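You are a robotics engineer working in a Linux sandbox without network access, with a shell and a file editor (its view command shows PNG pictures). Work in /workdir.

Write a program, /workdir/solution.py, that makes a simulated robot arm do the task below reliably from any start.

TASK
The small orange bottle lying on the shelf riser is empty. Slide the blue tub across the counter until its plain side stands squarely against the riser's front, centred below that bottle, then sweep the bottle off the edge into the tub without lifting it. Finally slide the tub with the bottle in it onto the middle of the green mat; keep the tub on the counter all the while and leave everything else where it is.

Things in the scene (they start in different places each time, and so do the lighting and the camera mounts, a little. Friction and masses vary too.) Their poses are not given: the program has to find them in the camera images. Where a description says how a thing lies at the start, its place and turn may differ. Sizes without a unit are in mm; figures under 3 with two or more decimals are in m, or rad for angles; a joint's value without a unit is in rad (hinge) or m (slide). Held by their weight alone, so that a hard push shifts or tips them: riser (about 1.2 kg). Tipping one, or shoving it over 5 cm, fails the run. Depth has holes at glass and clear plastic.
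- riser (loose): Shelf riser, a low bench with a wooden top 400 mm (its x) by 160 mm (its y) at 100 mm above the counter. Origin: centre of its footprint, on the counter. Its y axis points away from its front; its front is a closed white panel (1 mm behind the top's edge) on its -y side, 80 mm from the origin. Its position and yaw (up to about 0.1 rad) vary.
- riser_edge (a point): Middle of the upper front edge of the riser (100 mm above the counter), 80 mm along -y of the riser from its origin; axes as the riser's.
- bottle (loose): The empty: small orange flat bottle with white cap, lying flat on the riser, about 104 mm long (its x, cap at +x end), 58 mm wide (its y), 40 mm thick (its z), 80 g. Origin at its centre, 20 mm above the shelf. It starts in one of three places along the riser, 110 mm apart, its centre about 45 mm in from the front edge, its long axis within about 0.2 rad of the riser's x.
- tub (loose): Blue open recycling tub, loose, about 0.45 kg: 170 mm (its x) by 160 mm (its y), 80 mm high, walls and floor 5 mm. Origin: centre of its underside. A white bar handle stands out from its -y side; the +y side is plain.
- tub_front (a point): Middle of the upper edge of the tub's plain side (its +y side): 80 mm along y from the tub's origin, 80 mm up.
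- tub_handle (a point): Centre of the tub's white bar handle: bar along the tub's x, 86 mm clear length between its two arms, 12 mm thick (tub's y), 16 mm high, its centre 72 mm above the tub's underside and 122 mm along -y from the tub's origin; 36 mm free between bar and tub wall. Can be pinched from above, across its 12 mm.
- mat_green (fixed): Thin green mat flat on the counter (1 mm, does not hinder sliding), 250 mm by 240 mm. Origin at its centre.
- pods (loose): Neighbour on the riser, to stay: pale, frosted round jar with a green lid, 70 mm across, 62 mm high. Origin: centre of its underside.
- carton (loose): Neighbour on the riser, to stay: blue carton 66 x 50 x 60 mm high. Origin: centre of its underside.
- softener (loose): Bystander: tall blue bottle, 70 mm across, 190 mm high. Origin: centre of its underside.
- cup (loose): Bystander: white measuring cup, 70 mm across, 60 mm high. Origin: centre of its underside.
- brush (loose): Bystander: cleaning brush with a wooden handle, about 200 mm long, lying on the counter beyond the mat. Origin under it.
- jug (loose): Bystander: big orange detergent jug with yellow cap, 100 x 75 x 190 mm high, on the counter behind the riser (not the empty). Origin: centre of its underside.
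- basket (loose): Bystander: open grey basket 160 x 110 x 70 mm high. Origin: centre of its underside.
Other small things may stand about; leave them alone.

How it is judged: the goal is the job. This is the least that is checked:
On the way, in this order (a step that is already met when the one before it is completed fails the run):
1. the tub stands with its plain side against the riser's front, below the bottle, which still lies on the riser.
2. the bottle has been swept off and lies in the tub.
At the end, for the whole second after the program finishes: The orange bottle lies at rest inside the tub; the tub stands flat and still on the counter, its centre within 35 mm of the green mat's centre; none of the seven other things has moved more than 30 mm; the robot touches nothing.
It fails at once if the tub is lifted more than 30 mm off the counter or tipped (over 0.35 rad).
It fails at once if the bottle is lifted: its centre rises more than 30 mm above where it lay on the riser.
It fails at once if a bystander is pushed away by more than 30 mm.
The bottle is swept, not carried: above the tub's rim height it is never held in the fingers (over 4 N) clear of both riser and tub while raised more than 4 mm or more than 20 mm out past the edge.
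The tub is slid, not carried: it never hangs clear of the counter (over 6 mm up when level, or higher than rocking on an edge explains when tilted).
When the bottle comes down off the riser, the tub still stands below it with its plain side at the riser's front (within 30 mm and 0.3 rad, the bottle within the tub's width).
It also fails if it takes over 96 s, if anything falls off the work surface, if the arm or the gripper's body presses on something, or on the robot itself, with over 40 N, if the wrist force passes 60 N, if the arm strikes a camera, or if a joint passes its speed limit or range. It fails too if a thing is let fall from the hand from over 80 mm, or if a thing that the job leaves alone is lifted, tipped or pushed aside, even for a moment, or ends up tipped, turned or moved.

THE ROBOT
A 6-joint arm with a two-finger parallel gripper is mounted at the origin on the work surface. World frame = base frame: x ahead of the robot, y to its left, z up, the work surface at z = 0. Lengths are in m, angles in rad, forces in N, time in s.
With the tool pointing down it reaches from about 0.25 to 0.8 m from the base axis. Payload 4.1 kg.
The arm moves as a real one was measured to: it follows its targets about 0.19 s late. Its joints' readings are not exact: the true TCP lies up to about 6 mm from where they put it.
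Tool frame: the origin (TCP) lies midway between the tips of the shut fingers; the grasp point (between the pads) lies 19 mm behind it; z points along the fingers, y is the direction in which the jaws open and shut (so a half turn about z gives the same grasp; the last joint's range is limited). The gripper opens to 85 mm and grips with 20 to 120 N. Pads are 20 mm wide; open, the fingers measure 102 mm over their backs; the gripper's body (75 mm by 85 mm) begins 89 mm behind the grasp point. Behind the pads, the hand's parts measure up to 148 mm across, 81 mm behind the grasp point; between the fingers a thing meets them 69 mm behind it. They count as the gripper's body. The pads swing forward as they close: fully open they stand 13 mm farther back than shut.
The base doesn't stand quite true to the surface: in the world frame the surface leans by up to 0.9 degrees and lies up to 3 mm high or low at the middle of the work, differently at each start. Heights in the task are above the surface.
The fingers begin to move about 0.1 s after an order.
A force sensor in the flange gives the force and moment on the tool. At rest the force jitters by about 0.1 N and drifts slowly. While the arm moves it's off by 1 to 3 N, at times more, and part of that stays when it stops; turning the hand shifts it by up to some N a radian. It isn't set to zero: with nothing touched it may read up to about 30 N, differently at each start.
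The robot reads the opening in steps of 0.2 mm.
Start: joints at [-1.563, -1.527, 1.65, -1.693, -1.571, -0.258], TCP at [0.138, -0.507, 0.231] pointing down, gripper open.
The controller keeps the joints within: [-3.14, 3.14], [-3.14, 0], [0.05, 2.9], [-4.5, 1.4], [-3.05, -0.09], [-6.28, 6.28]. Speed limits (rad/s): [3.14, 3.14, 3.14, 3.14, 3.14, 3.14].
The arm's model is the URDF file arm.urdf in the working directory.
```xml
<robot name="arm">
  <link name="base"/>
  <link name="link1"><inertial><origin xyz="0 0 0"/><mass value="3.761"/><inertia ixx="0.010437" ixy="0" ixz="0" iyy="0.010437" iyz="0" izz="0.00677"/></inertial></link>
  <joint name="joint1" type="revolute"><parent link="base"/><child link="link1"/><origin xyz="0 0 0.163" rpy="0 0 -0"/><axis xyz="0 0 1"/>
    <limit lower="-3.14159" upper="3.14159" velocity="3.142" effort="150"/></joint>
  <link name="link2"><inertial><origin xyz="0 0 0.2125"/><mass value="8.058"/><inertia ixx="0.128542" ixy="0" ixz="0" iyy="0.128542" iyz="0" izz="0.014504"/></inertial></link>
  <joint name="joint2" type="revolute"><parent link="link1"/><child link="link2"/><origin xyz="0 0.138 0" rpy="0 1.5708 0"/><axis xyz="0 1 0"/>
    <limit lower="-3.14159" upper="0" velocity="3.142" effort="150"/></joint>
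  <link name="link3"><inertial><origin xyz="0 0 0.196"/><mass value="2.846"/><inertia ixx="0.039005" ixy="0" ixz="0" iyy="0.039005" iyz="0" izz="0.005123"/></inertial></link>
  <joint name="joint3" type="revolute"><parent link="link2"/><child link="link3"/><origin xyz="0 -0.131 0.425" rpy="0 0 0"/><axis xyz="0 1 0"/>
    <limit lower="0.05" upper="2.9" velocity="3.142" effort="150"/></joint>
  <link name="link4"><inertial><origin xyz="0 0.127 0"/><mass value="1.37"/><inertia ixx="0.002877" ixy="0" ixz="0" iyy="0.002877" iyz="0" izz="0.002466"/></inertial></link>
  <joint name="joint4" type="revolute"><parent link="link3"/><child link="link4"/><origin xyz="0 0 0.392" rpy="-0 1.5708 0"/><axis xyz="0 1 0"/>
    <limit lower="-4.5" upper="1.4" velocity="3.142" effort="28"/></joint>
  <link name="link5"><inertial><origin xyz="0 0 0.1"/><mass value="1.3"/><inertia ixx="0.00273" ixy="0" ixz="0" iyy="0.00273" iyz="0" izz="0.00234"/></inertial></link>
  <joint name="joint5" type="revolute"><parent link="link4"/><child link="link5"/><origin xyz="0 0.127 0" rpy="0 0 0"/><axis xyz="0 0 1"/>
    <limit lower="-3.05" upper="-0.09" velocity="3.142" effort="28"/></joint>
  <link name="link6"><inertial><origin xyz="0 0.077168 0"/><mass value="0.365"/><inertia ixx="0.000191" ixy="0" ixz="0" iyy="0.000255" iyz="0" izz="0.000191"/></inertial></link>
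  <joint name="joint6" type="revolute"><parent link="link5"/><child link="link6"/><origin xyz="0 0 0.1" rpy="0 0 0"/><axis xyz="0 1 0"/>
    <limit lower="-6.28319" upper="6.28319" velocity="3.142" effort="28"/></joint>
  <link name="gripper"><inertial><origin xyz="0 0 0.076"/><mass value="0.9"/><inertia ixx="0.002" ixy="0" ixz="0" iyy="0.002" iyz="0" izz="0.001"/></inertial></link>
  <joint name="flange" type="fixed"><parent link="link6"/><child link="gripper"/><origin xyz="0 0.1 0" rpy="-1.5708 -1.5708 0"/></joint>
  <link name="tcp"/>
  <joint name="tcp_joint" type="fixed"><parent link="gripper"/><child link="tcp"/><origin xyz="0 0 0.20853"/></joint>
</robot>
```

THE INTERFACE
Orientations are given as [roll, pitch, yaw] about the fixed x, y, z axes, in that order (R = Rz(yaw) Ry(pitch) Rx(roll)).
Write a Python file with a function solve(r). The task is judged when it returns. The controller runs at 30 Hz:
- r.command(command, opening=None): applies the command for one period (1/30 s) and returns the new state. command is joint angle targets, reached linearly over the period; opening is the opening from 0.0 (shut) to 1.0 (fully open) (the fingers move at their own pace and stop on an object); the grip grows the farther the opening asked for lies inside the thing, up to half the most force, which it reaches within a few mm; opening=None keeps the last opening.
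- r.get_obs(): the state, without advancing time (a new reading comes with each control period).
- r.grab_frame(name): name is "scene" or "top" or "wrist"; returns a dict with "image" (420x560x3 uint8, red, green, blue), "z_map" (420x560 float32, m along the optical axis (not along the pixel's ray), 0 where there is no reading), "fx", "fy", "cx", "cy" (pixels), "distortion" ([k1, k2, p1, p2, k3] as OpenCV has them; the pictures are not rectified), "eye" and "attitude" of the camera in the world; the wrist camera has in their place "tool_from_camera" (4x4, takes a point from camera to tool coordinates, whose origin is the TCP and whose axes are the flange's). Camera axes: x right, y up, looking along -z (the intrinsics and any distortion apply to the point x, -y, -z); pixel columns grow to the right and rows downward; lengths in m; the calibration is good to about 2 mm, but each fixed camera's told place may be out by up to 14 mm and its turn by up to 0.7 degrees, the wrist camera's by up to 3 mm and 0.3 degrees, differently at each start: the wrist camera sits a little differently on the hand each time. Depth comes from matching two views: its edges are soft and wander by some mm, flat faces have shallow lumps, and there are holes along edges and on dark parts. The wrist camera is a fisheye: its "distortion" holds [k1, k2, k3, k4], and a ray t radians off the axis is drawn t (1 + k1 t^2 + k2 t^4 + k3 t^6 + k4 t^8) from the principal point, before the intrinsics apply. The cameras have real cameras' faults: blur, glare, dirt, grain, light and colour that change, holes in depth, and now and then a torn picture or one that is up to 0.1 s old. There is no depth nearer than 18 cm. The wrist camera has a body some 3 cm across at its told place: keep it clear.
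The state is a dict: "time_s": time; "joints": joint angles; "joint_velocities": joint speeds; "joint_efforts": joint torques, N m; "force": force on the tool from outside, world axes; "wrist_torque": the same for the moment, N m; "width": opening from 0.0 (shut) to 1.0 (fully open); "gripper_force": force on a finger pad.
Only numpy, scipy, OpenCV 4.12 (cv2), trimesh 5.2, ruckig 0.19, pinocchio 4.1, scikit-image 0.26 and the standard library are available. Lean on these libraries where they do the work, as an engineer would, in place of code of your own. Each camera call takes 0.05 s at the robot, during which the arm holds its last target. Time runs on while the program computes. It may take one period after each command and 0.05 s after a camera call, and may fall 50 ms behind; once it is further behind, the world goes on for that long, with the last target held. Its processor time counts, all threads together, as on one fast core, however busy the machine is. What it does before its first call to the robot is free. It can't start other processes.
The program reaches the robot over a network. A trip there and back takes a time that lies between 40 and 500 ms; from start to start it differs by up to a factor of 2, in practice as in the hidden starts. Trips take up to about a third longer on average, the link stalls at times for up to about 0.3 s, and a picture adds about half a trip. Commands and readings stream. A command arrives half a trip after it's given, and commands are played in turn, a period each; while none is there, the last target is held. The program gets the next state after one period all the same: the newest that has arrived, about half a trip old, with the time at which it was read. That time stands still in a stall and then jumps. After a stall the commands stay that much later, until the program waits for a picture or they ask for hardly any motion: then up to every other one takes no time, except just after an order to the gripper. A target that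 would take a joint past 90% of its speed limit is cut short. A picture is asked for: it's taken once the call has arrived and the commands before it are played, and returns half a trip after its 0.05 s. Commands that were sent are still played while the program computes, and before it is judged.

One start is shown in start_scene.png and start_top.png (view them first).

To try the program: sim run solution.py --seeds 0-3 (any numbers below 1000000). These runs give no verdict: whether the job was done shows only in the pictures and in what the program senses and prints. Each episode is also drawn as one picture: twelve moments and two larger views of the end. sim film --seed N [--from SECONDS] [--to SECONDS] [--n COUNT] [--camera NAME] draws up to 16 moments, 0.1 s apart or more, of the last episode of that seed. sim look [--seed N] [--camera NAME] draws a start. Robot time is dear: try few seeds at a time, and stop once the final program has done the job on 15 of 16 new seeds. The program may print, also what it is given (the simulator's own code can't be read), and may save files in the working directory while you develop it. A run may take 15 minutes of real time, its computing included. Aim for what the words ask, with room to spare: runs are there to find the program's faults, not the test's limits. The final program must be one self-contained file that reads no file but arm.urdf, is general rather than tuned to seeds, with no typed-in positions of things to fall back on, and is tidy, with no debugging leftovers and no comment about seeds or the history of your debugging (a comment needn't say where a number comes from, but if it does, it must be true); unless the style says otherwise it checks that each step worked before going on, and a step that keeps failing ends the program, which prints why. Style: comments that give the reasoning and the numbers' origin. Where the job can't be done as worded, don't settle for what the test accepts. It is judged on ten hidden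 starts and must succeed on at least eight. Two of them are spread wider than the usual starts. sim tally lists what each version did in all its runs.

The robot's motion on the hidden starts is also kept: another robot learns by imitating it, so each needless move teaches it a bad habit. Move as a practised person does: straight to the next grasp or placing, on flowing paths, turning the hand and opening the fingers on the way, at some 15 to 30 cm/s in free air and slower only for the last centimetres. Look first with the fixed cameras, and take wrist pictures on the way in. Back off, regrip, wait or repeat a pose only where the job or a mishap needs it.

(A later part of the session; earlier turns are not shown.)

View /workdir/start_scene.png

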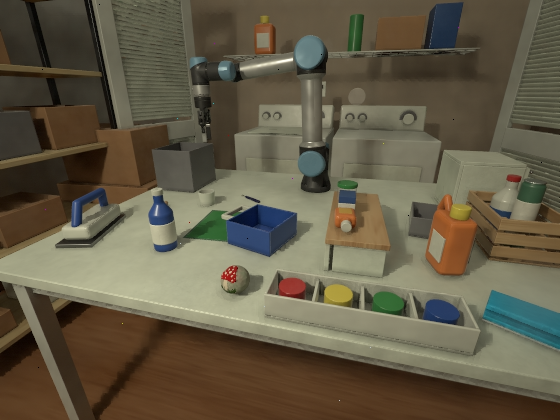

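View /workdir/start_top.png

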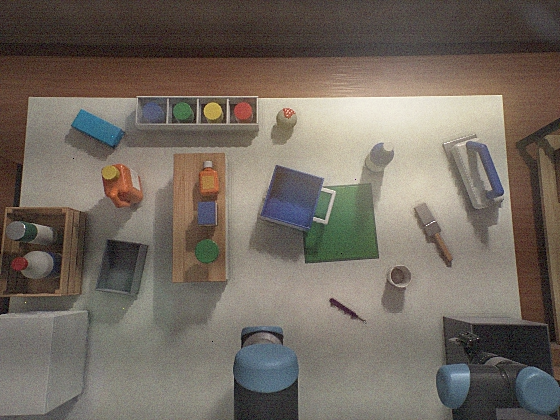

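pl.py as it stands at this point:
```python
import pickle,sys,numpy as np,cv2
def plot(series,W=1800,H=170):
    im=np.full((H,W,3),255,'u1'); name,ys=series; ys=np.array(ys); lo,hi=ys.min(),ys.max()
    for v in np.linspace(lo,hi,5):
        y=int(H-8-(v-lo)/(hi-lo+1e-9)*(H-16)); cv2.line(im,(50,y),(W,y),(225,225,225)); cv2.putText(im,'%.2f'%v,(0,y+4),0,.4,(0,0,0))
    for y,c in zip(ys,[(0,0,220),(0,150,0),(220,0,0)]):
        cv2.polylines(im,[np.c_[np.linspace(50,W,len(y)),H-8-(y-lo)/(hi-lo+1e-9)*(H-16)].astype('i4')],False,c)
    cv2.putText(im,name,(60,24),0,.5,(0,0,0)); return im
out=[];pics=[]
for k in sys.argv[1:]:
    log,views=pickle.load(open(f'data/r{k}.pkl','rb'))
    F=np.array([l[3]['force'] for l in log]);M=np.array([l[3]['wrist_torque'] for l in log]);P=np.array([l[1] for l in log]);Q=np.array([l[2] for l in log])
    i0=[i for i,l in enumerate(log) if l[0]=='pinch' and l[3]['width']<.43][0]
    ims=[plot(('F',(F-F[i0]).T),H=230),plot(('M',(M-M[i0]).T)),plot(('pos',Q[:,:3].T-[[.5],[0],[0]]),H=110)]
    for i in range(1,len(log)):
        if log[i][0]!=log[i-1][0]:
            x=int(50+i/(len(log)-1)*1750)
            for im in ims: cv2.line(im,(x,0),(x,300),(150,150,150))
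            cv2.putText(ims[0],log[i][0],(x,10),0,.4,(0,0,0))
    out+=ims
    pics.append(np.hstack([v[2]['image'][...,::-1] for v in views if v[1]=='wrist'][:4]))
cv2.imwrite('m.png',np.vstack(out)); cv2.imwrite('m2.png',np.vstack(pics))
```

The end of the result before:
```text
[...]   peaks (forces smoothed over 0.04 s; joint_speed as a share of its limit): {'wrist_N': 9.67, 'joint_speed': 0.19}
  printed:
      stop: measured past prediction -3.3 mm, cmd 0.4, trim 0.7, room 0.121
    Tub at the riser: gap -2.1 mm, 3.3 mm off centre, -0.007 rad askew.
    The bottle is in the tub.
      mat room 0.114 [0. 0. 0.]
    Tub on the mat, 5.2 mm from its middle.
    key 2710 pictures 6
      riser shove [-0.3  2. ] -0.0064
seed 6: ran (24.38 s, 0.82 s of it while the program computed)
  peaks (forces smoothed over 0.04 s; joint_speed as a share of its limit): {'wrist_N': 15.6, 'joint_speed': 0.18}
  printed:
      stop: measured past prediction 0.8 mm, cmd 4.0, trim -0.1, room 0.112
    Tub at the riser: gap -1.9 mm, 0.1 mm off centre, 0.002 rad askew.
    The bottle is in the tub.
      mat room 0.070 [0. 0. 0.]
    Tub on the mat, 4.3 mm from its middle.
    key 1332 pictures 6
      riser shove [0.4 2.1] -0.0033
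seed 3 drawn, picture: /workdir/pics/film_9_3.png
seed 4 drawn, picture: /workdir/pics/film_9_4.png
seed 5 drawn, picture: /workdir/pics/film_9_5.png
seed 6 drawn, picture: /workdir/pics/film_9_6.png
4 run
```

```bash
cd /workdir; cat >> pl.py <<'E'
out=[]
for k in sys.argv[1:]:
    log,views=pickle.load(open(f'data/r{k}.pkl','rb'))
    P=np.array([l[1] for l in log]); v=np.linalg.norm(np.diff(P[:,:3],axis=0),axis=1)*30
    a=plot(('speed',[v]),W=1000,H=250); b=np.full((250,800,3),255,'u1')
    cv2.polylines(b,[np.c_[(.35-P[:,1])*900,245-P[:,2]*900].astype('i4')],False,(200,0,0))
    c=np.full((250,400,3),255,'u1'); cv2.polylines(c,[np.c_[(.35-P[:,1])*440,(.7-P[:,0])*440].astype('i4')],False,(200,0,0))
    out.append(np.hstack([a,b,c]))
cv2.imwrite('m3.png',np.vstack(out))
E
python pl.py 7165 3609 2710 1332
```

View /workdir/m.png

View /workdir/m2.png

View /workdir/m3.png

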